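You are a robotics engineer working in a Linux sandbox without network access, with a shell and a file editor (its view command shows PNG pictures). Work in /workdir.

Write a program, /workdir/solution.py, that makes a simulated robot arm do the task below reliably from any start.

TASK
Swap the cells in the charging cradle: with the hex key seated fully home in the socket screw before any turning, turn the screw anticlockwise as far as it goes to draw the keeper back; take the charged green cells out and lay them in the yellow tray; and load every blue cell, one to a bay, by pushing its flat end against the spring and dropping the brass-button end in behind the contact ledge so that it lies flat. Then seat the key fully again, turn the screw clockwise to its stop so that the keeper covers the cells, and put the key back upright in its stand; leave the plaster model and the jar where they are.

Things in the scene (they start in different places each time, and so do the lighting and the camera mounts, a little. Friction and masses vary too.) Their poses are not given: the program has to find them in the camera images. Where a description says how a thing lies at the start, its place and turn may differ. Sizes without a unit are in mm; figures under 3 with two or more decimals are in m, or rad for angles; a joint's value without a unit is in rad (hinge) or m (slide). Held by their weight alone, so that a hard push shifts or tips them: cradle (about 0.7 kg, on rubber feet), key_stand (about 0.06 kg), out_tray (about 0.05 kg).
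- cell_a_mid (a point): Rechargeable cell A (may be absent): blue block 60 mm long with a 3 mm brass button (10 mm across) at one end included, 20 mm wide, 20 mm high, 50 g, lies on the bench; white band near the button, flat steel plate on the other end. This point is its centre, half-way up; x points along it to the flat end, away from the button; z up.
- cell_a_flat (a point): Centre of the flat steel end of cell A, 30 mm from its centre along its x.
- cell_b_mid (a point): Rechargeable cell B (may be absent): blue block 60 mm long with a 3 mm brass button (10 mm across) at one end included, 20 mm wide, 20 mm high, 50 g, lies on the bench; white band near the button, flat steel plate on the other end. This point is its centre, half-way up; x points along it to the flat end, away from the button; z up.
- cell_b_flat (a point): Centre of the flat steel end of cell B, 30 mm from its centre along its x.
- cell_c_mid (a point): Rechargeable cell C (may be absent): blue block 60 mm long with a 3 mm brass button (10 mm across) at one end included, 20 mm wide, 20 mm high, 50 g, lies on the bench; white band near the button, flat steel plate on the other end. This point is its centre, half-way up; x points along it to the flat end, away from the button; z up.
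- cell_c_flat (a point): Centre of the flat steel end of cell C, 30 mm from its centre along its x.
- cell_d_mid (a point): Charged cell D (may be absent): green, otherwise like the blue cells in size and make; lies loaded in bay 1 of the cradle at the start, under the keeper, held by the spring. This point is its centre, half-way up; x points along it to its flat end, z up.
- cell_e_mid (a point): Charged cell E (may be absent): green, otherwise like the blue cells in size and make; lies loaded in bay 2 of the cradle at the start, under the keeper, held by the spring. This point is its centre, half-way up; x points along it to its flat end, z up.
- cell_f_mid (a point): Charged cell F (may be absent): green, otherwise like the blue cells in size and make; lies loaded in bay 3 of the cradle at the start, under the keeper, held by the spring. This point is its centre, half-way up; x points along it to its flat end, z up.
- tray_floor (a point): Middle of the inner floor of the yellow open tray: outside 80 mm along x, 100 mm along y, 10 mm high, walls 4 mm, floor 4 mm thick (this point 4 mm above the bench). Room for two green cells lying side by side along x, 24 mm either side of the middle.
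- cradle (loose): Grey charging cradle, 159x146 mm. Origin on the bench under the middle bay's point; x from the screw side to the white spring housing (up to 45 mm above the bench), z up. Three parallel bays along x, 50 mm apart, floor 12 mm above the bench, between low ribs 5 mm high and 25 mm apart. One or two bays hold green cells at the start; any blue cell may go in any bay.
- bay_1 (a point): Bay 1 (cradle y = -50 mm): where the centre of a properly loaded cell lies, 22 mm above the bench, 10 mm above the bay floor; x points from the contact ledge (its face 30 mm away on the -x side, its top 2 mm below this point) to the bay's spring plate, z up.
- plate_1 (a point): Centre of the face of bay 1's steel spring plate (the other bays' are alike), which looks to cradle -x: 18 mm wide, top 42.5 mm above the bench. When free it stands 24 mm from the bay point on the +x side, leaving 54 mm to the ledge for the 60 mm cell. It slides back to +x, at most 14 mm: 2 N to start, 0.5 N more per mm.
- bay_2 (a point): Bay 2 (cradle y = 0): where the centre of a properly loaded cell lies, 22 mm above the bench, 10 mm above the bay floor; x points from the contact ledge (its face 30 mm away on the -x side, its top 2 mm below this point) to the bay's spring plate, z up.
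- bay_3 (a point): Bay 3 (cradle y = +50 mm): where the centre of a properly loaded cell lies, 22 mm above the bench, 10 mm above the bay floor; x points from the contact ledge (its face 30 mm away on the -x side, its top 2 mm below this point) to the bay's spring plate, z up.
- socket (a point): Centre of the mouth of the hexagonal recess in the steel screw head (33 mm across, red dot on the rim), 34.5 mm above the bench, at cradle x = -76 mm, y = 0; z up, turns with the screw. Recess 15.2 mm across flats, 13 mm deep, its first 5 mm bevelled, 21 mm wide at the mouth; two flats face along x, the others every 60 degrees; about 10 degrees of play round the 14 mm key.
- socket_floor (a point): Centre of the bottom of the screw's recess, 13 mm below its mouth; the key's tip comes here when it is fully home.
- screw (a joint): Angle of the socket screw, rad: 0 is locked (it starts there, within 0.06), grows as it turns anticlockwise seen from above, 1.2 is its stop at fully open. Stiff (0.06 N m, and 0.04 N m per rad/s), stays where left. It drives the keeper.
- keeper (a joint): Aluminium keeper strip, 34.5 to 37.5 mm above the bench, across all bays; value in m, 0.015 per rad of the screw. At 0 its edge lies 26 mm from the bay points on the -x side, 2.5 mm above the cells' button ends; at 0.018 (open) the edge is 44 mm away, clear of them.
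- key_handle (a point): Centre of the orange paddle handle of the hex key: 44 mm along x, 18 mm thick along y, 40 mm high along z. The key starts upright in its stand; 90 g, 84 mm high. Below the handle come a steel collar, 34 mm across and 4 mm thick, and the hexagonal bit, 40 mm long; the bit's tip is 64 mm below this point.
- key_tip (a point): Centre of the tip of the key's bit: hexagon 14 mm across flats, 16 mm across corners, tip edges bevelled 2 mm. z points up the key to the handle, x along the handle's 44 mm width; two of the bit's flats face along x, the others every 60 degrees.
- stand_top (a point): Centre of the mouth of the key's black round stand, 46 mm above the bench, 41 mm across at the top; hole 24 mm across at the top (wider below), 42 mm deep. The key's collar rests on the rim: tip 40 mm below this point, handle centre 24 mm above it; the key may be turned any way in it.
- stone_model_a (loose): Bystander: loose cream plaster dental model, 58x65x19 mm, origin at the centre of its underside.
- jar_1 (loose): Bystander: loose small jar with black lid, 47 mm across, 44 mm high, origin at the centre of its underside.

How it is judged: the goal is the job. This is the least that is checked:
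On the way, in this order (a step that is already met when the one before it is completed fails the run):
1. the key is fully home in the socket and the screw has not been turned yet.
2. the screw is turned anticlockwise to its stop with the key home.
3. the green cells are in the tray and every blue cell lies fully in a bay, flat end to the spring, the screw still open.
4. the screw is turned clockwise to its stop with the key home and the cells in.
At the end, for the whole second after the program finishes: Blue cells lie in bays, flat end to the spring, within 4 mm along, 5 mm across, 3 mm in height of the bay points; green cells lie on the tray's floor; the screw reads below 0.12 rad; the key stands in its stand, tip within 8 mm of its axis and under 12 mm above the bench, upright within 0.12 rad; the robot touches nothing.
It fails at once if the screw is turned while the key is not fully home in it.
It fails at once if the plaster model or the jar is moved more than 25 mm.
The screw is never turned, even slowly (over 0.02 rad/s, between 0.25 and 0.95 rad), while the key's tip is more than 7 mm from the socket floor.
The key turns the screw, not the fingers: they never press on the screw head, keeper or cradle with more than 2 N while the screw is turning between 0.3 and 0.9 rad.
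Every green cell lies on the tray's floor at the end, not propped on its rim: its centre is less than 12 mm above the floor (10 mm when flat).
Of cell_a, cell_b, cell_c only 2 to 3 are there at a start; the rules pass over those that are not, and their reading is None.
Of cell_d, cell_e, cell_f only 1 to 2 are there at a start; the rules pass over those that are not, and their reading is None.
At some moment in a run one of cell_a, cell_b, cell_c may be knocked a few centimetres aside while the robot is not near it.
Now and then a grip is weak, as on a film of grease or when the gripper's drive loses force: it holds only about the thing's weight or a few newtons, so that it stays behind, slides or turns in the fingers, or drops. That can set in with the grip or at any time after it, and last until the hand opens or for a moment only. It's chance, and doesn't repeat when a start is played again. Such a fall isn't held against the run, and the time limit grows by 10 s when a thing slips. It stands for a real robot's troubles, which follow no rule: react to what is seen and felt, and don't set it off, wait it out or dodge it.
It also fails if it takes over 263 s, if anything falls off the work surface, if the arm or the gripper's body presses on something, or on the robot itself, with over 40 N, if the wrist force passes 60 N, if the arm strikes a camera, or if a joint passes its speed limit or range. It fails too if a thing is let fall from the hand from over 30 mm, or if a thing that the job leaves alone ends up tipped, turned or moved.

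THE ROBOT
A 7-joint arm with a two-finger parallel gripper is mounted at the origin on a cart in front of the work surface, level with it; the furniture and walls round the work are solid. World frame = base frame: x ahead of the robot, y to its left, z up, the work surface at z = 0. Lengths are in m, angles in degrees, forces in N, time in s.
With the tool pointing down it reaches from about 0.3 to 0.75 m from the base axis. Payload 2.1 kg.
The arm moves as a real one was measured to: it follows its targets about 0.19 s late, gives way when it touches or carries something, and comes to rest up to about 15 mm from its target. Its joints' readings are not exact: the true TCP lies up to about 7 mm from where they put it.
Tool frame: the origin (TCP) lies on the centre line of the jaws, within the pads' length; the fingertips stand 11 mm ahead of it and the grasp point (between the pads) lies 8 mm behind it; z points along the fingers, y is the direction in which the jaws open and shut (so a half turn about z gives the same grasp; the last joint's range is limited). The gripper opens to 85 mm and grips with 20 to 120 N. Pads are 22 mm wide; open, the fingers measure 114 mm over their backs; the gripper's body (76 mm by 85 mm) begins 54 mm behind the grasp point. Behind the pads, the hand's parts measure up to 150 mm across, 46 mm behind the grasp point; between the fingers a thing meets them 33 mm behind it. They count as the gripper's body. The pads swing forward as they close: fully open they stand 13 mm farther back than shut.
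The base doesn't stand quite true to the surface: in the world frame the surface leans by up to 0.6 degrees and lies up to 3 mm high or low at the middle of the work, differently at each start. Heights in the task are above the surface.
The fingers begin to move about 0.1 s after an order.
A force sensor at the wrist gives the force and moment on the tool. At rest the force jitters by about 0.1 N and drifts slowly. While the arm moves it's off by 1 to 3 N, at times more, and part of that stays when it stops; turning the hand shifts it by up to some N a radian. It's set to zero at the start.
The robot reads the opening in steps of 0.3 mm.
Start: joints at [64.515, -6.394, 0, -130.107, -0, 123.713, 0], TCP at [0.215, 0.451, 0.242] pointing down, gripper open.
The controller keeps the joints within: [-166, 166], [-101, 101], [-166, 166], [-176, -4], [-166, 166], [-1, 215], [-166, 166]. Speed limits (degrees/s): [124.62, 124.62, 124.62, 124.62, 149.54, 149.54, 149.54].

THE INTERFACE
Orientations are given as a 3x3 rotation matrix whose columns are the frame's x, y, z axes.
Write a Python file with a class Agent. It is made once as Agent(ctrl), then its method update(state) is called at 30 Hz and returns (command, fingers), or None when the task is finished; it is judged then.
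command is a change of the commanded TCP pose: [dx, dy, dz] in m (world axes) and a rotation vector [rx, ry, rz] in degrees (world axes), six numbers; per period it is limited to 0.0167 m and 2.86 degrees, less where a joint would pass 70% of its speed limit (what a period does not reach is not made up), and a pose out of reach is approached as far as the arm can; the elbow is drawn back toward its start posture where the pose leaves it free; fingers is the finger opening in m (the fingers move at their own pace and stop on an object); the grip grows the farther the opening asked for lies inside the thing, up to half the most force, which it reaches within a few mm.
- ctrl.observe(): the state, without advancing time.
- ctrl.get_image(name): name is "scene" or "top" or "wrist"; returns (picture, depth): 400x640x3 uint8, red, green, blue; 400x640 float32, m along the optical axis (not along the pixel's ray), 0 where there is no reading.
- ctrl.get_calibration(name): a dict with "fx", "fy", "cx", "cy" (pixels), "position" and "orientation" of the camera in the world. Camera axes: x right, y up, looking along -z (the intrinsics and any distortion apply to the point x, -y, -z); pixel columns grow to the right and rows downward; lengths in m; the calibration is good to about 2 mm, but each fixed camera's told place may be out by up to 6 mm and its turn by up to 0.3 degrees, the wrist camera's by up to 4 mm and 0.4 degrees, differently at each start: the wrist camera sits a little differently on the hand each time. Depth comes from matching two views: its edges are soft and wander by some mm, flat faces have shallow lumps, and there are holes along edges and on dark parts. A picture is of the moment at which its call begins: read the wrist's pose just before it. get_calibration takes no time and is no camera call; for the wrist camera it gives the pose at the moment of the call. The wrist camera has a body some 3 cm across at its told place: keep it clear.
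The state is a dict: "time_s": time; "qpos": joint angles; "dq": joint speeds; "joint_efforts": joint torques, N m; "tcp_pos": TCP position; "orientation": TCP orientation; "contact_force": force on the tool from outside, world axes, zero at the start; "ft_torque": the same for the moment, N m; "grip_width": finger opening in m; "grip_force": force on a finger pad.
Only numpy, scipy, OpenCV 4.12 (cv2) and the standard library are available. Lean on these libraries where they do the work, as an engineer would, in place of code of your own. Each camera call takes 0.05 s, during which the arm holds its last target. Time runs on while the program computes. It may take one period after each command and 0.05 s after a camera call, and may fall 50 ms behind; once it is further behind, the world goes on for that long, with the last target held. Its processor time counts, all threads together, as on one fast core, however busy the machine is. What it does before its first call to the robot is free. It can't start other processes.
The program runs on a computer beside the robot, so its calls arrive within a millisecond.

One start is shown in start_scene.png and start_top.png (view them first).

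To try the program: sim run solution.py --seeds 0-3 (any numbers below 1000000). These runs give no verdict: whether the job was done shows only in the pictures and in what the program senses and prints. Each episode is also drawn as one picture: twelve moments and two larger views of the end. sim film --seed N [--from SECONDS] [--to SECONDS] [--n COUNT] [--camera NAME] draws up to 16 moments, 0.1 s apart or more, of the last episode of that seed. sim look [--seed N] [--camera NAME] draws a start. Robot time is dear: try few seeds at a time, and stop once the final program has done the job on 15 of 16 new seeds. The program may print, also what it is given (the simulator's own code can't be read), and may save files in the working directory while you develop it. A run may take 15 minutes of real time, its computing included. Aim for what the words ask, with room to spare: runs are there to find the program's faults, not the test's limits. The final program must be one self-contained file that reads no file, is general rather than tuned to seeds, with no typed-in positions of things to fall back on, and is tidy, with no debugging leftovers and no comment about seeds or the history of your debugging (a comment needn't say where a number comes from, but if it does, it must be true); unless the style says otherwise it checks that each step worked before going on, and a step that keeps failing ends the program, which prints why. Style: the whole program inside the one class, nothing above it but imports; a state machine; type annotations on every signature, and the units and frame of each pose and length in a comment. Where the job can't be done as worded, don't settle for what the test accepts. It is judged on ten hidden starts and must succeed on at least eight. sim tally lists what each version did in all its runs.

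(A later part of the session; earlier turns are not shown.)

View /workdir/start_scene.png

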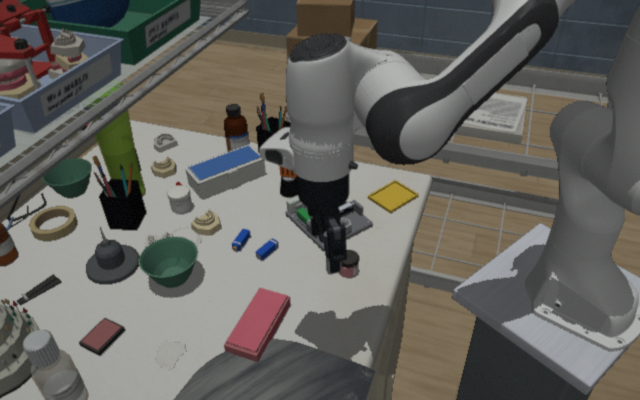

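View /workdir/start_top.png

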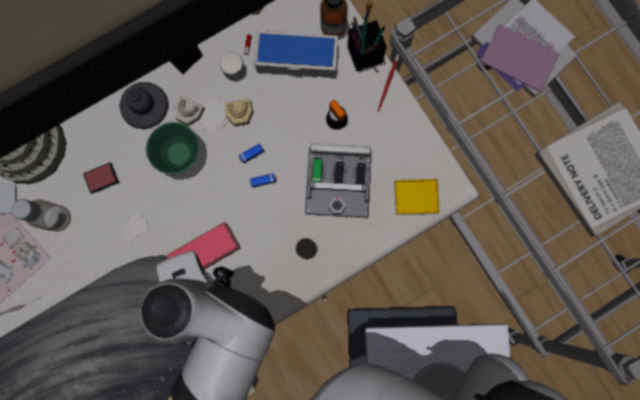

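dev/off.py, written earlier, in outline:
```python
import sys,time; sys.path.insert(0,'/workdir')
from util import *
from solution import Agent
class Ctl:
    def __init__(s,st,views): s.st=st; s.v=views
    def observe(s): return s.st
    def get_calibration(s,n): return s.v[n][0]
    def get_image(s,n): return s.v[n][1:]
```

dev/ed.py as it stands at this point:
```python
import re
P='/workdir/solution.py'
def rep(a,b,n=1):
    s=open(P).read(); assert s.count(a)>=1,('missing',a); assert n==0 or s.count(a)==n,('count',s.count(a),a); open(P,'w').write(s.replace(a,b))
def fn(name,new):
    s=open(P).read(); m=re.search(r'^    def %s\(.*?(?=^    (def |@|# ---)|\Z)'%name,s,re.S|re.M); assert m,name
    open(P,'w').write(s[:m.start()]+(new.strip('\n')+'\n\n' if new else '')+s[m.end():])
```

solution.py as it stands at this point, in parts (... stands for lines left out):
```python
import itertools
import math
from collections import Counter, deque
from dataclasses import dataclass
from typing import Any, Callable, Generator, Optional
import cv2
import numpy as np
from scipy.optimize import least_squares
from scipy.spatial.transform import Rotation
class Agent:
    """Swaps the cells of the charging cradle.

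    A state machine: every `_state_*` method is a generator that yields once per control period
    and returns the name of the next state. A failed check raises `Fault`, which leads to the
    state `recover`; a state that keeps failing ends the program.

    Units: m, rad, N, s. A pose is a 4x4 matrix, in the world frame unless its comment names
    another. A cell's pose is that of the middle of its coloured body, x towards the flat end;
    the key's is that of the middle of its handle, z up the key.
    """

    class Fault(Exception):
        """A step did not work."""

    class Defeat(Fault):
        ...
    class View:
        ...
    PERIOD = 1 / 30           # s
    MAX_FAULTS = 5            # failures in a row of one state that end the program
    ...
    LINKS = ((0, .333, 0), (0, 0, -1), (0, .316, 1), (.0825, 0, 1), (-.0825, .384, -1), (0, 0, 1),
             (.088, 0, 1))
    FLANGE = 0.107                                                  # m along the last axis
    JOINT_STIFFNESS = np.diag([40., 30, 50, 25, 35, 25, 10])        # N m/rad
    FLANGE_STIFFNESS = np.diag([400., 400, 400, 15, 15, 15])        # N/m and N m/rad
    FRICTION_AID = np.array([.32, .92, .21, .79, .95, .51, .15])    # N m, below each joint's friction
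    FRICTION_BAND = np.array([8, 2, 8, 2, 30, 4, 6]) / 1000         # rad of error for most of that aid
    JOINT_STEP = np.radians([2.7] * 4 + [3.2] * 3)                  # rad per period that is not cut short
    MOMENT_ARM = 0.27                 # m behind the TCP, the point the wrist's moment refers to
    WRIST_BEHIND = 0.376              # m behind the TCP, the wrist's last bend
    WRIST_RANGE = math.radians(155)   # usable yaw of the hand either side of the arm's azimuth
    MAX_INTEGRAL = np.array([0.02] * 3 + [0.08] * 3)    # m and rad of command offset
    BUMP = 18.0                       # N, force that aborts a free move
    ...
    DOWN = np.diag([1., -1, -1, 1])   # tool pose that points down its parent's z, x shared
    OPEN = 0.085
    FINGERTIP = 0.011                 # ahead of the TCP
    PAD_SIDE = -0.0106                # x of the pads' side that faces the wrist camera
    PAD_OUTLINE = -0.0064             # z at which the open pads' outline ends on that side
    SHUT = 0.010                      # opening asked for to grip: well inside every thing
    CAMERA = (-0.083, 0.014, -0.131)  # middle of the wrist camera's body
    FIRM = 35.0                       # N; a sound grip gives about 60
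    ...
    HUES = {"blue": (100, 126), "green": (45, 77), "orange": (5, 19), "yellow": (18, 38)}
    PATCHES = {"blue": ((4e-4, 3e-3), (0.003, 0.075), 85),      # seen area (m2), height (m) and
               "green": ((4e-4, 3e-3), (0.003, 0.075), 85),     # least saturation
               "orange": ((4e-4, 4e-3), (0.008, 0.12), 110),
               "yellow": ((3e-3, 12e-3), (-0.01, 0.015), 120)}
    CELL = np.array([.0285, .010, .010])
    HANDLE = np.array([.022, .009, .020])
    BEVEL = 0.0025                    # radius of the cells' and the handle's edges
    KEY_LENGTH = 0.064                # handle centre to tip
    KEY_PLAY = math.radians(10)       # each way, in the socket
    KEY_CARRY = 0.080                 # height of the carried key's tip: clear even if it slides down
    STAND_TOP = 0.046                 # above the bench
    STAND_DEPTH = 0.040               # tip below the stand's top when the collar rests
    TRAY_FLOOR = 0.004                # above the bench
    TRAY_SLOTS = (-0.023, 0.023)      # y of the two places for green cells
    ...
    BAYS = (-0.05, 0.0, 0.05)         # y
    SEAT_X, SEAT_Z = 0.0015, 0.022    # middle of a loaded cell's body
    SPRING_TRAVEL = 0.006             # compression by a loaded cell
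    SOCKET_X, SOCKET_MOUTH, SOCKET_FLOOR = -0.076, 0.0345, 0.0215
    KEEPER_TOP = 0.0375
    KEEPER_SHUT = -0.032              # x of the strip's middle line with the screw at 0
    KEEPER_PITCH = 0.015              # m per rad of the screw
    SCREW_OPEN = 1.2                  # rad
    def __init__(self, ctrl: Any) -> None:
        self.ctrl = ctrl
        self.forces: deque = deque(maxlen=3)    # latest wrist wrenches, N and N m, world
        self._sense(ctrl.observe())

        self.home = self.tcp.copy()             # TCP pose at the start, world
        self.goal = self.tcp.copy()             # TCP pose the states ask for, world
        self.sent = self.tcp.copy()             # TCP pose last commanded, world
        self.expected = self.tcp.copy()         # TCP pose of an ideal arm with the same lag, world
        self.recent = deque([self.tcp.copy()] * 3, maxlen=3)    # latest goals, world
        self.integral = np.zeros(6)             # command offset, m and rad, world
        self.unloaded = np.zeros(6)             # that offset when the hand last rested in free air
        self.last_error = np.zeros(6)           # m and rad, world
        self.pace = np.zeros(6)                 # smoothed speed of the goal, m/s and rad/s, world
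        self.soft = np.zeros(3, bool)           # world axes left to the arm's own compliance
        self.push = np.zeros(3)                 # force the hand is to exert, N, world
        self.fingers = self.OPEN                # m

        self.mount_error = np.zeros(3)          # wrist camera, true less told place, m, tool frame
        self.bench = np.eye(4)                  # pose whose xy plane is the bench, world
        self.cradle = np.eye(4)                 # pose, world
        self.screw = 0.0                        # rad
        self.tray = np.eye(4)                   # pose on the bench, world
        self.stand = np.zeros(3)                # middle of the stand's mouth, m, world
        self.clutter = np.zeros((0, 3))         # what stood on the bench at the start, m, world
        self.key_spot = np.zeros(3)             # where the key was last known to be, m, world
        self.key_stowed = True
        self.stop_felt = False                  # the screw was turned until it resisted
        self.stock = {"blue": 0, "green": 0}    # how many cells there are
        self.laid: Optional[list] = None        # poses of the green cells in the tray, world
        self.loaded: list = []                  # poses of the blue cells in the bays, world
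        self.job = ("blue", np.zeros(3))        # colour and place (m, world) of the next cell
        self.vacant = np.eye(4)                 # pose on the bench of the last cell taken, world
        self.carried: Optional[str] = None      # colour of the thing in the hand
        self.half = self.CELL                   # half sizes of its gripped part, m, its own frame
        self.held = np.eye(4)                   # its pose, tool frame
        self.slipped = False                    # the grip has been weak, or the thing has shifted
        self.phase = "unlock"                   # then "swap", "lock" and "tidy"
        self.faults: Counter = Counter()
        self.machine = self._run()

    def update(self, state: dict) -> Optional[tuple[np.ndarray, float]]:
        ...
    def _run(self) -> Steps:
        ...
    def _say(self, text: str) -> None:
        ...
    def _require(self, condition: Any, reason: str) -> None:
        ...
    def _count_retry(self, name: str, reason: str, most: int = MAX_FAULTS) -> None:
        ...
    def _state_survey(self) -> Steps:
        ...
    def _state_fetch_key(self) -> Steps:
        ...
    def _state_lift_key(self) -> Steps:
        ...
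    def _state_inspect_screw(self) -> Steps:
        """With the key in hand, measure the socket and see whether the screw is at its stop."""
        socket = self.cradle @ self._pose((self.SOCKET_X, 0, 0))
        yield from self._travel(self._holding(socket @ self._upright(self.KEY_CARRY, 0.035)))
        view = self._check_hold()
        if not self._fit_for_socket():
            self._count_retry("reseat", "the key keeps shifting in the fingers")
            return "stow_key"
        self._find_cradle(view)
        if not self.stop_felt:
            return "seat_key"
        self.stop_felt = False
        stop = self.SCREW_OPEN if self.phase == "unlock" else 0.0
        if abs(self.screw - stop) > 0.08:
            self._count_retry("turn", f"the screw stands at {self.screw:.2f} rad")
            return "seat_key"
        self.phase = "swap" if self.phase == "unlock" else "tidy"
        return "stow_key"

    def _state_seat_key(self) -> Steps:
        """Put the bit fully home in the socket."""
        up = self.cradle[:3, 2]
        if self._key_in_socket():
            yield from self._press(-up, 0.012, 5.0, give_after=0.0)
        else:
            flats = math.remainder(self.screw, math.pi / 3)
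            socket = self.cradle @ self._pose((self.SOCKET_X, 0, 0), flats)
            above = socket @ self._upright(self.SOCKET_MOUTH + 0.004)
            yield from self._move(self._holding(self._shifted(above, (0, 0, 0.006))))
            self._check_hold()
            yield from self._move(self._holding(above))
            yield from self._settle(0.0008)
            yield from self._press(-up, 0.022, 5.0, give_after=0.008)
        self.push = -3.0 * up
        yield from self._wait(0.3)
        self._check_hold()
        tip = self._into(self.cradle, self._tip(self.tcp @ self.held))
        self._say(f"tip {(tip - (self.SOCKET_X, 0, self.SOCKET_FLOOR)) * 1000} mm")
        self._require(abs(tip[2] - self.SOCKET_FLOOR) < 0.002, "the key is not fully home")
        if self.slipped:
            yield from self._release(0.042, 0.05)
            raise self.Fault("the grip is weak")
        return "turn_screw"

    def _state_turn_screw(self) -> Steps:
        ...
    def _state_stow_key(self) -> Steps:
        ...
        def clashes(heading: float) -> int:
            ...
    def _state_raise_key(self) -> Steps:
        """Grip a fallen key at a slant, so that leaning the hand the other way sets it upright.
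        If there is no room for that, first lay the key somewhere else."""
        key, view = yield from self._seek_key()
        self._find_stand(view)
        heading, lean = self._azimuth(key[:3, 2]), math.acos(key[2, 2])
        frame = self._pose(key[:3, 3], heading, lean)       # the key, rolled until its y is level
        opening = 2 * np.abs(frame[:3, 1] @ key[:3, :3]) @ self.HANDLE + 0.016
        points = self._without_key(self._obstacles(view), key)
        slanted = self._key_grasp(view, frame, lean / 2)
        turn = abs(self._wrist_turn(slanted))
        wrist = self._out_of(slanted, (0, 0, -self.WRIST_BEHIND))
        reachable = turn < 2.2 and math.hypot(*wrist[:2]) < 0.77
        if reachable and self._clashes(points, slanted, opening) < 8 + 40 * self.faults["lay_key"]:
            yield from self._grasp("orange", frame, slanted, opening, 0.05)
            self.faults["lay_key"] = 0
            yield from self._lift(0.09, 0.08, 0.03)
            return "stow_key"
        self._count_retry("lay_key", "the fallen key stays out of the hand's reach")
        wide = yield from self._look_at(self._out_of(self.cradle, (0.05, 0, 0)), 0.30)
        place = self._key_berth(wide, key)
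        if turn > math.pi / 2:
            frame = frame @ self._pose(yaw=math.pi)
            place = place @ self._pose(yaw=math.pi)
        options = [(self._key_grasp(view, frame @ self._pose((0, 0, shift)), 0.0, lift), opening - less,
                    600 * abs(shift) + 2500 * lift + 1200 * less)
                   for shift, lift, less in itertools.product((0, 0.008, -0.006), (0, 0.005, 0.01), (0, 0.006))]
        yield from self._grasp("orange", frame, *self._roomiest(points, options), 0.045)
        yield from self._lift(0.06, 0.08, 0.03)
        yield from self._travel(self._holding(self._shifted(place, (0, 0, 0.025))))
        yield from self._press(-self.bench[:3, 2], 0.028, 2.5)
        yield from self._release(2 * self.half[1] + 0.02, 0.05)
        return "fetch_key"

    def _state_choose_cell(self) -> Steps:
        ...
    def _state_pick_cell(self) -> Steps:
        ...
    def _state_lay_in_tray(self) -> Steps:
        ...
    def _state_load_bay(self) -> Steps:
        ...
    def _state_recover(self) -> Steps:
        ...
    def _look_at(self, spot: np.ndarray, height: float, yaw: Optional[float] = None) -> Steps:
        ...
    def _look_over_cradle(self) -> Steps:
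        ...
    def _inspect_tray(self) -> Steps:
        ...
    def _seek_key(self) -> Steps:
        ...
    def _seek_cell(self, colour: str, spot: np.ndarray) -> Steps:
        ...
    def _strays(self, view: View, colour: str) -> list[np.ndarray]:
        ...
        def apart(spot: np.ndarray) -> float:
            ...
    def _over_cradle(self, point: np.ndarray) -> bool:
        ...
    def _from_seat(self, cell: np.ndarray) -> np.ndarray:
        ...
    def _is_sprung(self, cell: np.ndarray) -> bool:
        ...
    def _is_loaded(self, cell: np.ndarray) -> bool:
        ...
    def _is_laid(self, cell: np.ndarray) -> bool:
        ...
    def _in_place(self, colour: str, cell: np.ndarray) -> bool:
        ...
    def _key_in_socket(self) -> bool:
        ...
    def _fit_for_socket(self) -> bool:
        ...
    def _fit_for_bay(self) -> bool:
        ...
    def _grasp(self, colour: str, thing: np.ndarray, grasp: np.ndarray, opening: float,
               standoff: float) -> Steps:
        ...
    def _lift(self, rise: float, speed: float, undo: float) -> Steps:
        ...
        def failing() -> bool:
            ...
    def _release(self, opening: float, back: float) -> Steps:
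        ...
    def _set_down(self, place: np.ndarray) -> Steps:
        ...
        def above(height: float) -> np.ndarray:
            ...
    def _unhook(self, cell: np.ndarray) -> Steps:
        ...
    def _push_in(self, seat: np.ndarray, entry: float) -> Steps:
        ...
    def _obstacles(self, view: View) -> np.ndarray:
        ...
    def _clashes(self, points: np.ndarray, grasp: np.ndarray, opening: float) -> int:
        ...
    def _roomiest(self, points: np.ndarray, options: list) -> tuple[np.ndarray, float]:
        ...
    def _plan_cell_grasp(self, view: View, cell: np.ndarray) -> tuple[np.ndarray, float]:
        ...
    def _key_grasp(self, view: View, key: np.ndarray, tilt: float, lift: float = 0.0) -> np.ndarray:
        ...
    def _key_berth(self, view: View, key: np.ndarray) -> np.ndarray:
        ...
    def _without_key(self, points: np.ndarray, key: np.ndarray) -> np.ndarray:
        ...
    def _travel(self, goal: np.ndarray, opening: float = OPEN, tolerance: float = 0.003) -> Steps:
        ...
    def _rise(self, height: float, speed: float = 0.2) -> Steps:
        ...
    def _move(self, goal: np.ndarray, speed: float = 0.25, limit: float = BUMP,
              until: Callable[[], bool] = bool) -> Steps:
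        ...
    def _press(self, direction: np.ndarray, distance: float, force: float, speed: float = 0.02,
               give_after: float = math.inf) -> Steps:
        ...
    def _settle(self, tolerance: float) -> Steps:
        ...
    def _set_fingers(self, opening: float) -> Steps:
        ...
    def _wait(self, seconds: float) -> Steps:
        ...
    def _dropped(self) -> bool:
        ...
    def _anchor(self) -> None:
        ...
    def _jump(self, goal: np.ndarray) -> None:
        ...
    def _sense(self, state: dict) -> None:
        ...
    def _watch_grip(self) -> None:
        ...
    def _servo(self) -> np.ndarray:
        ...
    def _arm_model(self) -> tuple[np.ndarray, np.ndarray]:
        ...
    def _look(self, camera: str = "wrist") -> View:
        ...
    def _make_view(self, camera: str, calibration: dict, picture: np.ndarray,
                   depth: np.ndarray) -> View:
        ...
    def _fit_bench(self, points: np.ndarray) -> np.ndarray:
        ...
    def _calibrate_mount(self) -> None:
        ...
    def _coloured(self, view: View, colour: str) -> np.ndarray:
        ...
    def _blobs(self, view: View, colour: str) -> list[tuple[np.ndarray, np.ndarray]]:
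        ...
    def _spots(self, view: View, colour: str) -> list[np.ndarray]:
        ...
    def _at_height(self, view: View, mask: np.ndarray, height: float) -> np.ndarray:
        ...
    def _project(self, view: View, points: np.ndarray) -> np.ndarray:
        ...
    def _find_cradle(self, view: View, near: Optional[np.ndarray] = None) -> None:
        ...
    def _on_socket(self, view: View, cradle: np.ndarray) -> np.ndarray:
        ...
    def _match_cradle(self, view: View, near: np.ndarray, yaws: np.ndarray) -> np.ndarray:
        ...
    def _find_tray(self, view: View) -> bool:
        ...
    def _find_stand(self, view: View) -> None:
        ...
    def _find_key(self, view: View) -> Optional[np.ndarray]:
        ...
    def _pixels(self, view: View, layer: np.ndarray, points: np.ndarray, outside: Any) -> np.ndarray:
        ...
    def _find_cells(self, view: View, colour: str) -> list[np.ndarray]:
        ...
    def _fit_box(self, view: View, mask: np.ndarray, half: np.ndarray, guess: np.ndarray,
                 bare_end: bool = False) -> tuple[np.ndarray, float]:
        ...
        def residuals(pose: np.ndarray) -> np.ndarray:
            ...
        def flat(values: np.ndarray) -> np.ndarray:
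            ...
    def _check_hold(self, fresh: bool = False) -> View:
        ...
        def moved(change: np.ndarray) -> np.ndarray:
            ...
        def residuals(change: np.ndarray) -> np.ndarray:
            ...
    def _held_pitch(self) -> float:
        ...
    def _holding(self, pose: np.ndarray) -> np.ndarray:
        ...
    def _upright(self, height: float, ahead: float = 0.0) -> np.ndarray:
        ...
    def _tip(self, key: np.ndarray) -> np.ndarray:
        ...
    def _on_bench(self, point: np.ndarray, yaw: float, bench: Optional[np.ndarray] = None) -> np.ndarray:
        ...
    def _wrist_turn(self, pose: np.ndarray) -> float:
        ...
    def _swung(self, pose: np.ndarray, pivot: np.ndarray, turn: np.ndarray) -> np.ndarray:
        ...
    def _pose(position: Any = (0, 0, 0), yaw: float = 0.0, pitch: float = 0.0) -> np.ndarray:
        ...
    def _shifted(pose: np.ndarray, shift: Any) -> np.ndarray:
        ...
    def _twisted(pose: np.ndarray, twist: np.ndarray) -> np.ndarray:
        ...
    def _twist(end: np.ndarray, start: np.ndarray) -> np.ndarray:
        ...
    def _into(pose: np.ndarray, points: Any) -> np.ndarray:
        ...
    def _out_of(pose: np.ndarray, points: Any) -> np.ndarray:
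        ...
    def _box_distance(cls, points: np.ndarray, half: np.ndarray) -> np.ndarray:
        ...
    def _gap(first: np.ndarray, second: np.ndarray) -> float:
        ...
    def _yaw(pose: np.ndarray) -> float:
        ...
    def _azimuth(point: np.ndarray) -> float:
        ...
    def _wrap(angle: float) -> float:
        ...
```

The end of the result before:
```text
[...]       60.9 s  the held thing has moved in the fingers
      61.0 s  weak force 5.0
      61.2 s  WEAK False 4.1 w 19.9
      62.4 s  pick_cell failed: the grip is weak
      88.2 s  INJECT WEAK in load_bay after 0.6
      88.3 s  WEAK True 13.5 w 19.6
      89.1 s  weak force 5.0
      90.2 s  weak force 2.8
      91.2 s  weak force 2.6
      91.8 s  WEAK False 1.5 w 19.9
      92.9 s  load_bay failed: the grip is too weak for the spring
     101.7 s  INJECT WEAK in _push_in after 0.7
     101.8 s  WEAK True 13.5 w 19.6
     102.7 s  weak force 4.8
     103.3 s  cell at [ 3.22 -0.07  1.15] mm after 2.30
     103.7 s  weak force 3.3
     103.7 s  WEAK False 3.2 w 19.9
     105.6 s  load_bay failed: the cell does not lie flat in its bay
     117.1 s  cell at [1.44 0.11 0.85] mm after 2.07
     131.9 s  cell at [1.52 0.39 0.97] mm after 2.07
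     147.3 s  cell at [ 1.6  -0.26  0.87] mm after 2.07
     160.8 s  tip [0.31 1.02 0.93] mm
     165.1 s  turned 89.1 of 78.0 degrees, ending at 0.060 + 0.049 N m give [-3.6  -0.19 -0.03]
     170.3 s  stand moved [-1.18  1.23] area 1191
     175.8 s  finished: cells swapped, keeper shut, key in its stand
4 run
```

```bash
cd /workdir/dev && cat > a16.py <<'E'
from off import *
import itertools
T=[]
for s in range(20):
    d=pickle.load(open(f'/workdir/data/p0_{s}.pkl','rb')); a=Agent(Ctl(d['st'],d)); v=a._look('top'); B=a._blobs(v,'blue'); sp=a._spots(v,'blue'); w=a._look('scene')
    print(s,len(sp),len(a._spots(w,'blue')),len(a._spots(v,'green')),len(a._spots(v,'orange')),len(a._spots(v,'yellow')),[round(a._gap(p,q)*1e3) for p,q in itertools.combinations(sp,2)],[round(b.sum()*(np.median(v.depth[b])/v.lens[0])**2*1e6) for b,_ in B])
    im=d['top'][1][...,::-1].copy()
    for p in sp: cv2.circle(im,tuple(a._project(v,p[None])[0].astype(int).tolist()),3,(0,0,255),-1)
    T.append(im[20:330,130:510])
cv2.imwrite('/workdir/pics/a.png',np.vstack([np.hstack(T[i:i+5]) for i in range(0,20,5)]))
E
python3 a16.py; python3 -m pyflakes ../solution.py; grep -n "_say" ../solution.py; awk 'length>110' ../solution.py; grep -n -A24 "def _match_cradle" ../solution.py
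```

View /workdir/pics/a.png

```text
0 3 3 1 1 1 [153, 70, 90] [910, 852, 827]
1 2 2 1 1 1 [191] [925, 829]
2 3 3 1 1 1 [112, 94, 106] [870, 875, 813]
3 2 2 2 1 1 [101] [794, 755]
4 3 3 1 1 1 [68, 131, 107] [842, 834, 789]
5 3 3 1 1 1 [162, 78, 88] [810, 777, 774]
6 3 3 2 1 1 [296, 109, 189] [861, 812, 783]
7 2 2 2 1 1 [103] [0, 854, 835]
8 2 2 1 1 1 [163] [736, 741]
9 3 3 1 1 1 [126, 199, 111] [795, 781, 734]
10 3 3 1 1 1 [90, 116, 167] [798, 776, 736]
11 3 3 1 1 1 [214, 160, 94] [989, 964, 916]
12 3 3 1 1 1 [156, 105, 226] [807, 754, 787]
13 3 3 2 1 1 [111, 195, 219] [828, 811, 776]
14 3 3 1 1 1 [179, 154, 169] [864, 799, 827]
15 3 3 1 1 1 [162, 124, 130] [842, 817, 785]
16 3 3 1 1 1 [131, 177, 79] [823, 831, 808]
17 2 2 1 1 1 [84] [827, 806]
18 2 2 1 1 1 [206] [898, 870]
19 2 2 2 1 1 [99] [756, 720]
156:            self._say(state)
161:                self._say(f"{state} failed: {fault}")
164:                    self._say(f"giving up, because {state} keeps failing: {fault}")
168:        self._say("finished: cells swapped, keeper shut, key in its stand")
170:    def _say(self, text: str) -> None:
261:        self._say(f"tip {(tip - (self.SOCKET_X, 0, self.SOCKET_FLOOR)) * 1000} mm")
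293:        self._say(f"turned {math.degrees(reached):.1f} of {math.degrees(sweep):.1f} degrees, "
613:            self._say("the grip is weak: gripping again")
705:        self._say(f"cell at {self._into(seat, (self.tcp @ self.held)[:3, 3]) * 1000} mm after {time:.2f}")
1112:        self._say(f"cradle {self.cradle[:3, 3] * 1000} {math.degrees(self._yaw(self.cradle)):.2f} screw {np.array(angles)}")
1175:        self._say(f"stand moved {(np.array([moments['m10'], moments['m01']]) / moments['m00'] - self.stand[:2] * 1000)} area {moments['m00']:.0f}")
1304:        self._say(f"hold {change * (1000, 1000, 57.3)} n {len(points)} grip {self.state['grip_force']:.0f}")
1308:            self._say("the held thing has moved in the fingers")
                   for shift, lift, less in itertools.product((0, 0.008, -0.006), (0, 0.005, 0.01), (0, 0.006))]
        self._say(f"cradle {self.cradle[:3, 3] * 1000} {math.degrees(self._yaw(self.cradle)):.2f} screw {np.array(angles)}")
        self._say(f"stand moved {(np.array([moments['m10'], moments['m01']]) / moments['m00'] - self.stand[:2] * 1000)} area {moments['m00']:.0f}")
1128:    def _match_cradle(self, view: View, near: np.ndarray, yaws: np.ndarray) -> np.ndarray:
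1129-        """Return the cradle's pose to a few mm, by matching its relief against a height map
1130-        round `near` (m, world) at each of the `yaws` (rad)."""
1131-        cell, half, size = 0.003, 66, 41     # m per map cell; half sizes of map and template in cells
1132-        frame = self._on_bench(near, 0.0, view.bench)
1133-        local = self._into(frame, view.points[::2, ::2][view.height[::2, ::2] < 0.05])
1134-        index = np.rint(local[:, :2] / cell).astype(int) + half
1135-        inside = ((index >= 0) & (index <= 2 * half)).all(axis=1)
1136-        relief = np.zeros((2 * half + 1, 2 * half + 1, 2), np.float32)
1137-        relief[index[inside, 0], index[inside, 1]] = np.sign(local[inside, 2:] - (0.006, 0.028))
1138-        u, v = (np.indices((2 * size + 1, 2 * size + 1)) - size) * cell
1139-        best = (-math.inf, 0.0, (0, 0))
1140-        for yaw in yaws:
1141-            x, y = u * math.cos(yaw) + v * math.sin(yaw), v * math.cos(yaw) - u * math.sin(yaw)
1142-            base = (x > -0.098) & (x < 0.061) & (np.abs(y) < 0.073)
1143-            apron = (x > -0.112) & (x < 0.04) & (np.abs(y) < 0.088) & ~base
1144-            tall = base & (x > 0.046) | (np.hypot(x - self.SOCKET_X, y) < 0.017)
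1145-            template = np.dstack([1.0 * base - 2.0 * apron, 3.0 * tall - 2.0 * (base & ~tall & (x < -0.06))])
1146-            _, score, _, corner = cv2.minMaxLoc(
1147-                cv2.matchTemplate(relief, template.astype(np.float32), cv2.TM_CCORR))
1148-            best = max(best, (score, yaw, corner))
1149-        score, yaw, (column, row) = best
1150-        self._require(score > 1500, "no cradle in view")
1151-        return frame @ self._pose(((row + size - half) * cell, (column + size - half) * cell, 0), yaw)
1152-
```

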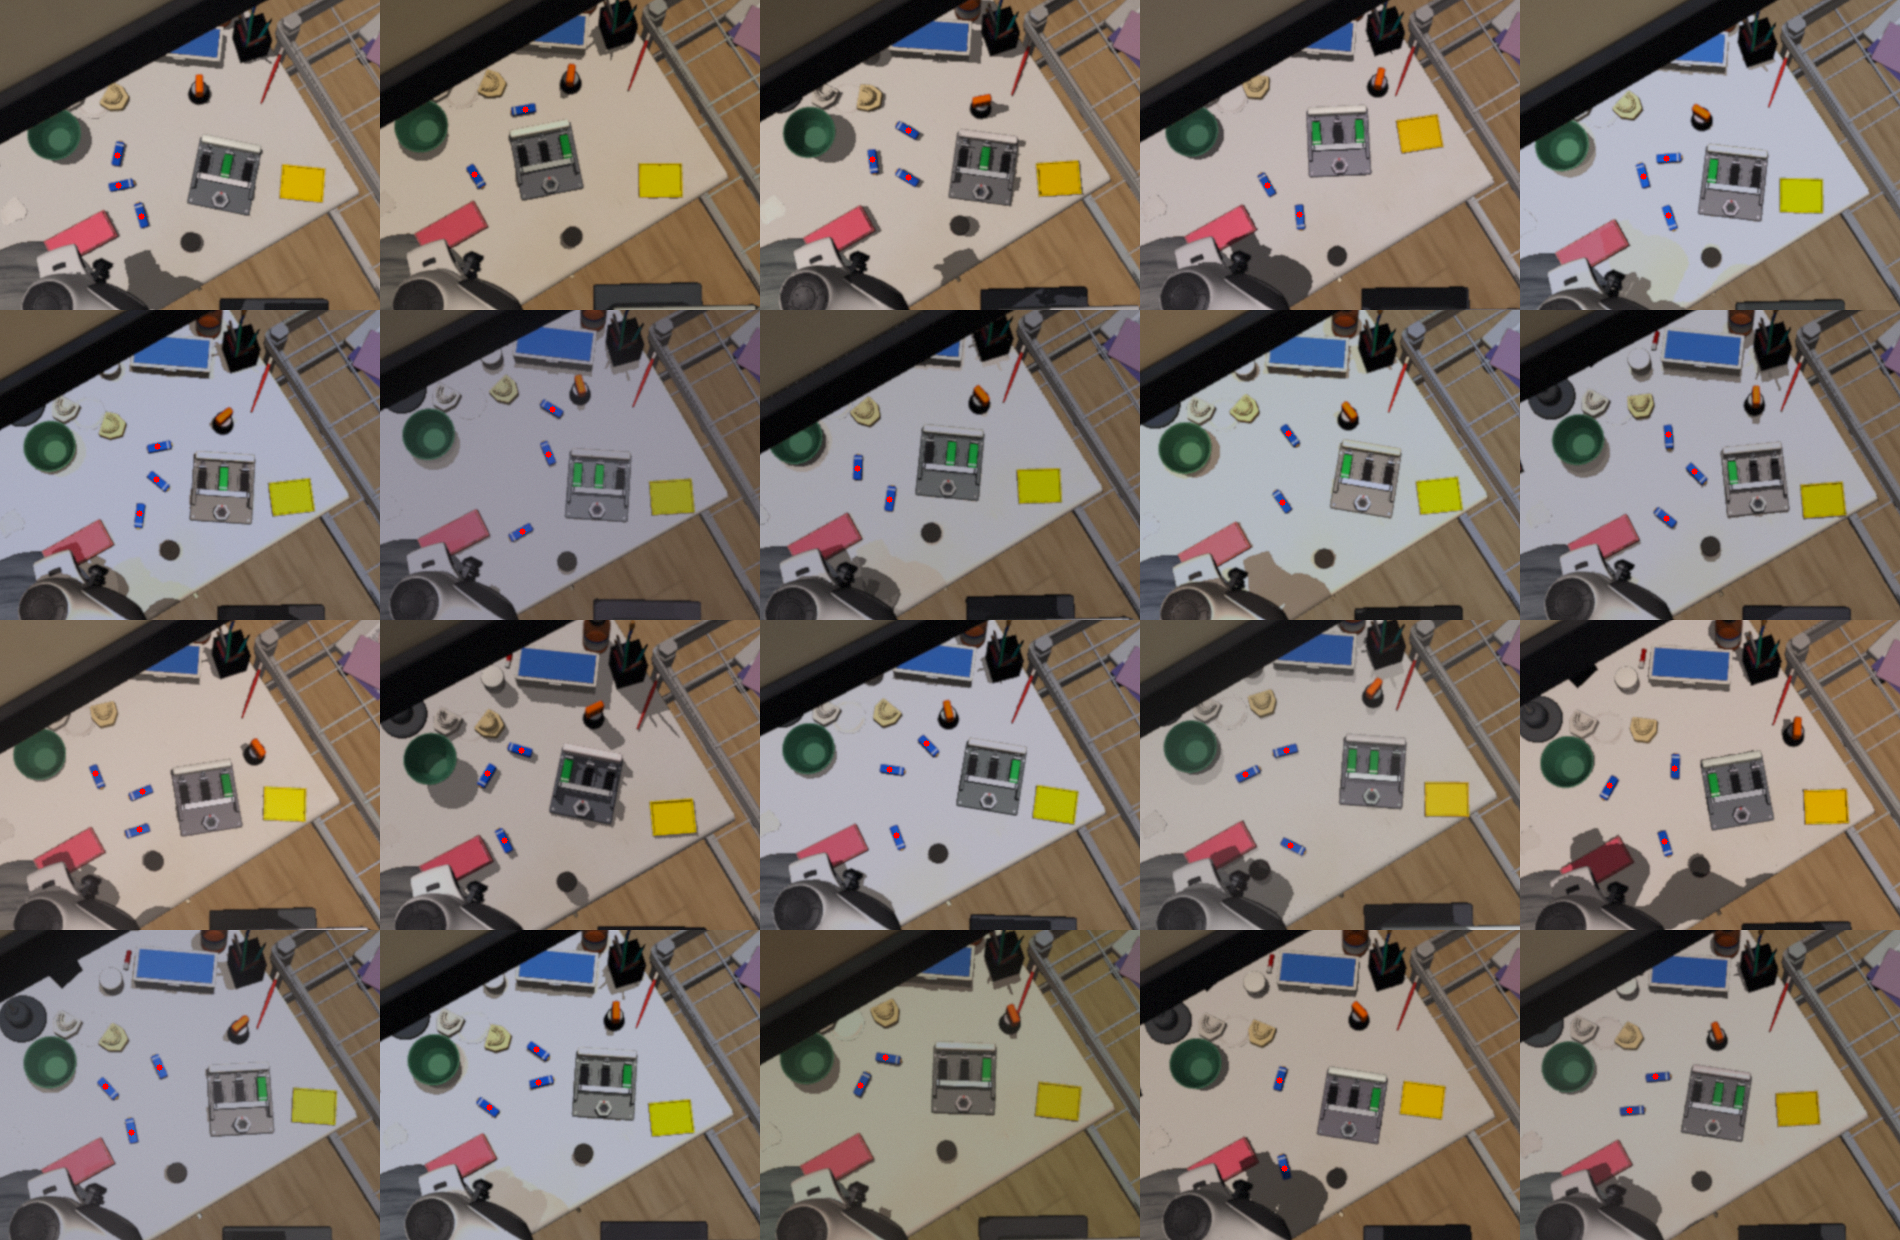

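```bash
cd /workdir/dev && cp ../solution.py s_v10.py && cat > e17.py <<'E'
from ed import *
import re
s=open(P).read()
for pat in (r'        self\._say\(f"turned .*\n.*\n', r'        self\._say\(f"cell at .*\n', r'        self\._say\(f"cradle .*\n', r'        self\._say\(f"stand moved .*\n', r'        self\._say\(f"hold .*\n'):
    s,n=re.subn(pat,'',s); assert n==1,pat
open(P,'w').write(s)
rep('''        tip = self._into(self.cradle, self._tip(self.tcp @ self.held))
        self._say(f"tip {(tip - (self.SOCKET_X, 0, self.SOCKET_FLOOR)) * 1000} mm")
        self._require(abs(tip[2] - self.SOCKET_FLOOR) < 0.002, "the key is not fully home")
''','''        gap = self._into(self.cradle, self._tip(self.tcp @ self.held))[2] - self.SOCKET_FLOOR   # m
        self._require(abs(gap) < 0.002, f"the key's tip is {gap * 1000:.1f} mm off the socket's floor")
''')
rep('''        self.stop_felt = False
        stop = self.SCREW_OPEN if self.phase == "unlock" else 0.0
        if abs(self.screw - stop) > 0.08:
            self._count_retry("turn", f"the screw stands at {self.screw:.2f} rad")
''','''        self.stop_felt = False
        self._say(f"the screw stands at {self.screw:.2f} rad")
        stop = self.SCREW_OPEN if self.phase == "unlock" else 0.0
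        if abs(self.screw - stop) > 0.08:
            self._count_retry("turn", "the screw does not reach its stop")
''')
rep('stop_felt','just_turned',0)
rep('''self.just_turned = False                  # the screw was turned until it resisted''','''self.just_turned = False                # the screw has been turned, and not yet checked''')
rep('''        options = [(self._key_grasp(view, frame @ self._pose((0, 0, shift)), 0.0, lift), opening - less,
                    600 * abs(shift) + 2500 * lift + 1200 * less)
                   for shift, lift, less in itertools.product((0, 0.008, -0.006), (0, 0.005, 0.01), (0, 0.006))]
''','''        options = [(self._key_grasp(view, frame @ self._pose((0, 0, shift)), 0.0, lift), opening - less,
                    600 * abs(shift) + 2500 * lift + 1200 * less)
                   for shift in (0, 0.008, -0.006) for lift in (0, 0.005, 0.01) for less in (0, 0.006)]
''')
rep('''        self._say("finished: cells swapped, keeper shut, key in its stand")''','''        self._say(f"finished: {len(self.laid)} green in the tray, {len(self.loaded)} blue in the bays, "
                  "keeper shut, key in its stand")''')
rep('''    Units: m, rad, N, s. A pose is a 4x4 matrix, in the world frame unless its comment names
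    another. A cell's''','''    Units: m, rad, N, s throughout. A pose is a 4x4 matrix; poses, points and directions are in the
    world frame unless a comment names another; heights are above the bench. A cell's''')
E
python3 e17.py; cd ..; sed -n 12,26p solution.py; python3 -m pyflakes solution.py; python3 - <<'E'
import ast,re
src=open('/workdir/solution.py').read(); t=ast.parse(src)
print([type(n).__name__ for n in t.body])
for n in ast.walk(t):
    if isinstance(n,ast.FunctionDef):
        if n.returns is None or any(a.annotation is None for a in n.args.args if a.arg not in('self','cls')): print('ann',n.name)
        if not n.name.startswith(('_state','__')) and len(re.findall(r'\b'+n.name+r'\b',src))<2: print('unused',n.name)
        if not ast.get_docstring(n): print('nodoc',n.name,end='; ')
        st={x.id for x in ast.walk(n) if isinstance(x,ast.Name) and isinstance(x.ctx,ast.Store)}; ld={x.id for x in ast.walk(n) if isinstance(x,ast.Name) and isinstance(x.ctx,ast.Load)}
        if st-ld-{'_'}: print('unusedvar',n.name,st-ld)
for c in set(re.findall(r'^    ([A-Z_]+)\b',src,re.M))|set(re.findall(r'self\.([a-z_]+)(?::[^=]+)? = ',src)):
    if len(re.findall(r'\b'+c+r'\b',src))<2: print('unused',c)
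E
sed -n 168,420p solution.py
```

```text

class Agent:
    """Swaps the cells of the charging cradle.

    A state machine: every `_state_*` method is a generator that yields once per control period
    and returns the name of the next state. A failed check raises `Fault`, which leads to the
    state `recover`; a state that keeps failing ends the program.

    Units: m, rad, N, s throughout. A pose is a 4x4 matrix; poses, points and directions are in the
    world frame unless a comment names another; heights are above the bench. A cell's pose is that of the middle of its coloured body, x towards the flat end;
    the key's is that of the middle of its handle, z up the key.
    """

    class Fault(Exception):
        """A step did not work."""
['Import', 'Import', 'ImportFrom', 'ImportFrom', 'ImportFrom', 'Import', 'Import', 'ImportFrom', 'ImportFrom', 'ClassDef']
nodoc __init__; unused update
nodoc update; nodoc _run; nodoc _say; nodoc _require; nodoc _over_cradle; nodoc _is_loaded; nodoc _in_place; nodoc _wait; nodoc _dropped; nodoc _sense; nodoc _look; nodoc _make_view; nodoc _yaw; nodoc _azimuth; nodoc _wrap; nodoc clashes; nodoc apart; nodoc failing; nodoc above; nodoc residuals; nodoc flat; nodoc moved; nodoc residuals;         self._say(f"finished: {len(self.laid)} green in the tray, {len(self.loaded)} blue in the bays, "
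                  "keeper shut, key in its stand")

    def _say(self, text: str) -> None:
        print(f"{self.state['time_s']:6.1f} s  {text}")

    def _require(self, condition: Any, reason: str) -> None:
        if not condition:
            raise self.Fault(reason)

    def _count_retry(self, name: str, reason: str, most: int = MAX_FAULTS) -> None:
        """Count one more round of a loop of states, and give up after `most` of them."""
        self.faults[name] += 1
        if self.faults[name] > most:
            raise self.Defeat(reason)

    def _state_survey(self) -> Steps:
        """Find everything roughly, calibrate the wrist camera, then measure the cradle."""
        yield from self._travel(self.home)
        top = self._look("top")
        spots = {colour: self._spots(top, colour) for colour in self.HUES}
        for colour, found in spots.items():
            self._require(found, f"nothing {colour} in the top view")
        self.stock = {colour: len(spots[colour]) for colour in self.stock}
        self.key_spot = self.stand = max(spots["orange"], key=lambda spot: spot[2])
        self.tray = self._pose(spots["yellow"][0])
        self.clutter = self._obstacles(top)
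        above = np.mean(spots["green"], axis=0)
        yield from self._look_at(above, 0.15)
        self._calibrate_mount()
        self._find_cradle(self._look(), above)
        return "fetch_key"

    def _state_fetch_key(self) -> Steps:
        """Grip the upright key by its handle, in the stand or wherever it stayed behind."""
        key, _ = yield from self._seek_key()
        if key[2, 2] < 0.97:
            return "raise_key"
        if self.key_stowed:
            self.stand = self._out_of(key, (0, 0, self.STAND_DEPTH - self.KEY_LENGTH))
        self.key_stowed = False
        if abs(self._wrist_turn(key)) > math.pi / 2:
            key = key @ self._pose(yaw=math.pi)
        grasp = key @ self._pose((0, 0, -0.004)) @ self.DOWN
        yield from self._grasp("orange", key, grasp, 0.042, 0.045)
        unturned = self.phase in ("unlock", "lock") and not self.just_turned
        return "seat_key" if unturned and self._key_in_socket() else "lift_key"

    def _state_lift_key(self) -> Steps:
        """Draw the held key straight up until its tip clears the stand and the cradle."""
        tip = self._into(self.bench, self._tip(self.tcp @ self.held))[2]
        upright = (self.tcp @ self.held)[2, 2] > 0.97
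        mouth = self.SOCKET_MOUTH if self._key_in_socket() else self.STAND_TOP
        depth = mouth - tip if upright else 0.0
        yield from self._lift(self.KEY_CARRY - tip, 0.07, depth if depth > 0.009 else 0.0)
        return "inspect_screw" if self._fit_for_socket() and self.phase in ("unlock", "lock") else "stow_key"

    def _state_inspect_screw(self) -> Steps:
        """With the key in hand, measure the socket and see whether the screw is at its stop."""
        socket = self.cradle @ self._pose((self.SOCKET_X, 0, 0))
        yield from self._travel(self._holding(socket @ self._upright(self.KEY_CARRY, 0.035)))
        view = self._check_hold()
        if not self._fit_for_socket():
            self._count_retry("reseat", "the key keeps shifting in the fingers")
            return "stow_key"
        self._find_cradle(view)
        if not self.just_turned:
            return "seat_key"
        self.just_turned = False
        self._say(f"the screw stands at {self.screw:.2f} rad")
        stop = self.SCREW_OPEN if self.phase == "unlock" else 0.0
        if abs(self.screw - stop) > 0.08:
            self._count_retry("turn", "the screw does not reach its stop")
            return "seat_key"
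        self.phase = "swap" if self.phase == "unlock" else "tidy"
        return "stow_key"

    def _state_seat_key(self) -> Steps:
        """Put the bit fully home in the socket."""
        up = self.cradle[:3, 2]
        if self._key_in_socket():
            yield from self._press(-up, 0.012, 5.0, give_after=0.0)
        else:
            flats = math.remainder(self.screw, math.pi / 3)
            socket = self.cradle @ self._pose((self.SOCKET_X, 0, 0), flats)
            above = socket @ self._upright(self.SOCKET_MOUTH + 0.004)
            yield from self._move(self._holding(self._shifted(above, (0, 0, 0.006))))
            self._check_hold()
            yield from self._move(self._holding(above))
            yield from self._settle(0.0008)
            yield from self._press(-up, 0.022, 5.0, give_after=0.008)
        self.push = -3.0 * up
        yield from self._wait(0.3)
        self._check_hold()
        gap = self._into(self.cradle, self._tip(self.tcp @ self.held))[2] - self.SOCKET_FLOOR   # m
        self._require(abs(gap) < 0.002, f"the key's tip is {gap * 1000:.1f} mm off the socket's floor")
        if self.slipped:
            yield from self._release(0.042, 0.05)
            raise self.Fault("the grip is weak")
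        return "turn_screw"

    def _state_turn_screw(self) -> Steps:
        """Turn the seated key until the screw's stop is felt."""
        sense, stop = (1, self.SCREW_OPEN) if self.phase == "unlock" else (-1, 0.0)
        key, axis = self.tcp @ self.held, self.cradle[:3, 2] * sense
        lead = math.remainder(self._yaw(key) - self._yaw(self.cradle) - self.screw, math.pi / 3)
        sweep = sense * (stop - self.screw - lead) + self.KEY_PLAY      # rad, to the expected stop
        start, tip = self.goal, self._tip(key)
        give = np.zeros(3)          # m, world: how far the goal has yielded to side forces
        running: list = []          # N m, the torque on the last stretch before the stop
        turned = speed = rise = 0.0
        while rise < 0.045 and turned < sweep + 0.4:
            speed = min(speed + 0.06, 0.7, max(0.2, 3 * (sweep - 0.15 - turned)))
            turned += speed * self.PERIOD
            side = np.cross(self.cradle[:3, 2], self.wrench[3:]) / (self.MOMENT_ARM + self.KEY_LENGTH)
            give = np.clip(give + 0.003 * self.PERIOD * side, -0.012, 0.012)
            self.goal = self._shifted(self._swung(start, tip, axis * turned), give)
            yield
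            torque = -self.wrench[3:] @ axis
            self._require(torque < 0.45, "the screw is blocked")
            self._require(self._tip(self.tcp @ self.held)[2] < tip[2] + 0.002, "the key rode up")
            if sweep - 0.2 < turned < sweep:
                running.append(torque)
            elif running:
                rise = torque - np.median(running)
        reached = sense * self._wrap(self._yaw(self.tcp) - self._yaw(start))
        self.just_turned = True
        # The bit is wedged now. Turning back briskly frees it; slowly it would drag the screw along.
        slack = min(reached, sweep + 0.15) - self.KEY_PLAY - 0.05
        for angle in np.arange(reached, slack, -0.048):
            self.goal = self._shifted(self._swung(start, tip, axis * angle), give)
            yield
        yield from self._wait(0.4)
        return "lift_key"

    def _state_stow_key(self) -> Steps:
        """Stand the key in its stand."""
        def clashes(heading: float) -> int:
            hand = self._holding(self._on_bench(self.stand, heading) @ self._upright(0.0))
            return self._clashes(self.clutter, hand, self.OPEN)

        yaw, slant = self._azimuth(self.stand), self._held_pitch()
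        if abs(slant) > 0.2:        # so far out, the hand can only lean sideways and a little inwards
            aside = math.pi / 2 + math.copysign(0.27, slant)
            yaw = min(yaw + aside, yaw - aside, key=clashes)
        stand = self._on_bench(self.stand, yaw)
        yield from self._travel(self._holding(stand @ self._upright(self.KEY_CARRY, 0.022)))
        view = self._check_hold()
        if abs(slant) < 0.5:        # a flatter view of the rim misleads
            self._find_stand(view)
        stand = self._on_bench(self.stand, yaw)
        above = stand @ self._upright(self.STAND_TOP + 0.005)
        yield from self._move(self._holding(self._shifted(above, (0, 0, 0.008))))
        self._check_hold()
        yield from self._move(self._holding(above))
        yield from self._settle(0.0012)
        yield from self._press(-stand[:3, 2], self.STAND_DEPTH + 0.012, 3.5, speed=0.03)
        self._check_hold()
        tip = self._into(stand, self._tip(self.tcp @ self.held))
        self._require(tip[2] < self.STAND_TOP - self.STAND_DEPTH + 0.008, "the key missed the hole")
        yield from self._release(2 * self.half[1] + 0.024, 0.05)
        key, _ = yield from self._seek_key()
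        tip = self._into(stand, self._tip(key))
        self._require(key[2, 2] > 0.995 and math.hypot(*tip[:2]) < 0.007 and tip[2] < 0.010,
                      "the key does not stand upright in its stand")
        self.key_stowed = True
        return {"swap": "choose_cell", "tidy": "done"}.get(self.phase, "fetch_key")

    def _state_raise_key(self) -> Steps:
        """Grip a fallen key at a slant, so that leaning the hand the other way sets it upright.
        If there is no room for that, first lay the key somewhere else."""
        key, view = yield from self._seek_key()
        self._find_stand(view)
        heading, lean = self._azimuth(key[:3, 2]), math.acos(key[2, 2])
        frame = self._pose(key[:3, 3], heading, lean)       # the key, rolled until its y is level
        opening = 2 * np.abs(frame[:3, 1] @ key[:3, :3]) @ self.HANDLE + 0.016
        points = self._without_key(self._obstacles(view), key)
        slanted = self._key_grasp(view, frame, lean / 2)
        turn = abs(self._wrist_turn(slanted))
        wrist = self._out_of(slanted, (0, 0, -self.WRIST_BEHIND))
        reachable = turn < 2.2 and math.hypot(*wrist[:2]) < 0.77
        if reachable and self._clashes(points, slanted, opening) < 8 + 40 * self.faults["lay_key"]:
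            yield from self._grasp("orange", frame, slanted, opening, 0.05)
            self.faults["lay_key"] = 0
            yield from self._lift(0.09, 0.08, 0.03)
            return "stow_key"
        self._count_retry("lay_key", "the fallen key stays out of the hand's reach")
        wide = yield from self._look_at(self._out_of(self.cradle, (0.05, 0, 0)), 0.30)
        place = self._key_berth(wide, key)
        if turn > math.pi / 2:
            frame = frame @ self._pose(yaw=math.pi)
            place = place @ self._pose(yaw=math.pi)
        options = [(self._key_grasp(view, frame @ self._pose((0, 0, shift)), 0.0, lift), opening - less,
                    600 * abs(shift) + 2500 * lift + 1200 * less)
                   for shift in (0, 0.008, -0.006) for lift in (0, 0.005, 0.01) for less in (0, 0.006)]
        yield from self._grasp("orange", frame, *self._roomiest(points, options), 0.045)
        yield from self._lift(0.06, 0.08, 0.03)
        yield from self._travel(self._holding(self._shifted(place, (0, 0, 0.025))))
        yield from self._press(-self.bench[:3, 2], 0.028, 2.5)
        yield from self._release(2 * self.half[1] + 0.02, 0.05)
        return "fetch_key"

    def _state_choose_cell(self) -> Steps:
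        """Look over the cradle and the bench, and choose the next cell that is out of place."""
        if self.laid is None:
            yield from self._inspect_tray()
        view = yield from self._look_over_cradle()
        cells = [(colour, cell) for colour in self.stock for cell in self._find_cells(view, colour)]
        self.loaded = [cell for colour, cell in cells if colour == "blue" and self._is_loaded(cell)]
        in_the_way = [(colour, cell[:3, 3]) for colour, cell in cells
                      if self._over_cradle(cell[:3, 3]) and not self._in_place(colour, cell)]
        if in_the_way:
            self.job = max(in_the_way, key=lambda job: job[1][2])
            return "pick_cell"
        placed = {"green": len(self.laid), "blue": len(self.loaded)}
        missing = [colour for colour in placed if placed[colour] < self.stock[colour]]
        colour = missing[0] if missing else "blue"
        strays = self._strays(view, colour) or self._strays(self._look("top"), colour)
        if missing and not strays:
            strays = self._strays((yield from self._look_at(self.cradle[:3, 3], 0.26)), colour)
        if missing and not strays:
            yield from self._travel(self.home)
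            strays = self._strays(self._look("top"), colour)
        if strays and (missing or len(self.loaded) < len(self.BAYS) and self.faults["pick_cell"] < 2):
            self.job = (colour, strays[self.faults["pick_cell"] // 2 % len(strays)])
            return "pick_cell"
        if missing:
            self.laid = None
            raise self.Fault(f"a {colour} cell cannot be found")
        self.phase = "lock"
        return "fetch_key"

    def _state_pick_cell(self) -> Steps:
        """Grip the chosen cell with its button towards the wrist camera, and lift it."""
        colour, spot = self.job
        cell, view = yield from self._seek_cell(colour, spot)
        in_cradle = self._over_cradle(cell[:3, 3])
        sprung, rolled = self._is_sprung(cell), abs(cell[2, 1]) > 0.1
        cell = self._pose(cell[:3, 3], self._yaw(cell), -math.asin(cell[2, 0]))
        excess = abs(self._wrist_turn(cell)) - self.WRIST_RANGE
        side = math.copysign(1, self._wrist_turn(cell))
        if excess > 0:
            cell = cell @ self._pose(yaw=math.pi)
        grasp, opening = self._plan_cell_grasp(view, cell)
        yield from self._grasp(colour, cell, grasp, opening, 0.035)
        flat_on_bench = self._into(view.bench, cell[:3, 3])[2] < 0.012
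        if flat_on_bench:
            self.vacant = cell
        if sprung and not self.slipped:
            yield from self._unhook(cell)
        if colour == "blue" and (excess > 0 or rolled):
            # Lay the cell flat on the bench at a heading the wrist can reach, and grip it anew.
            self._count_retry("relay_cell", "a cell keeps lying awkwardly", 8)
```

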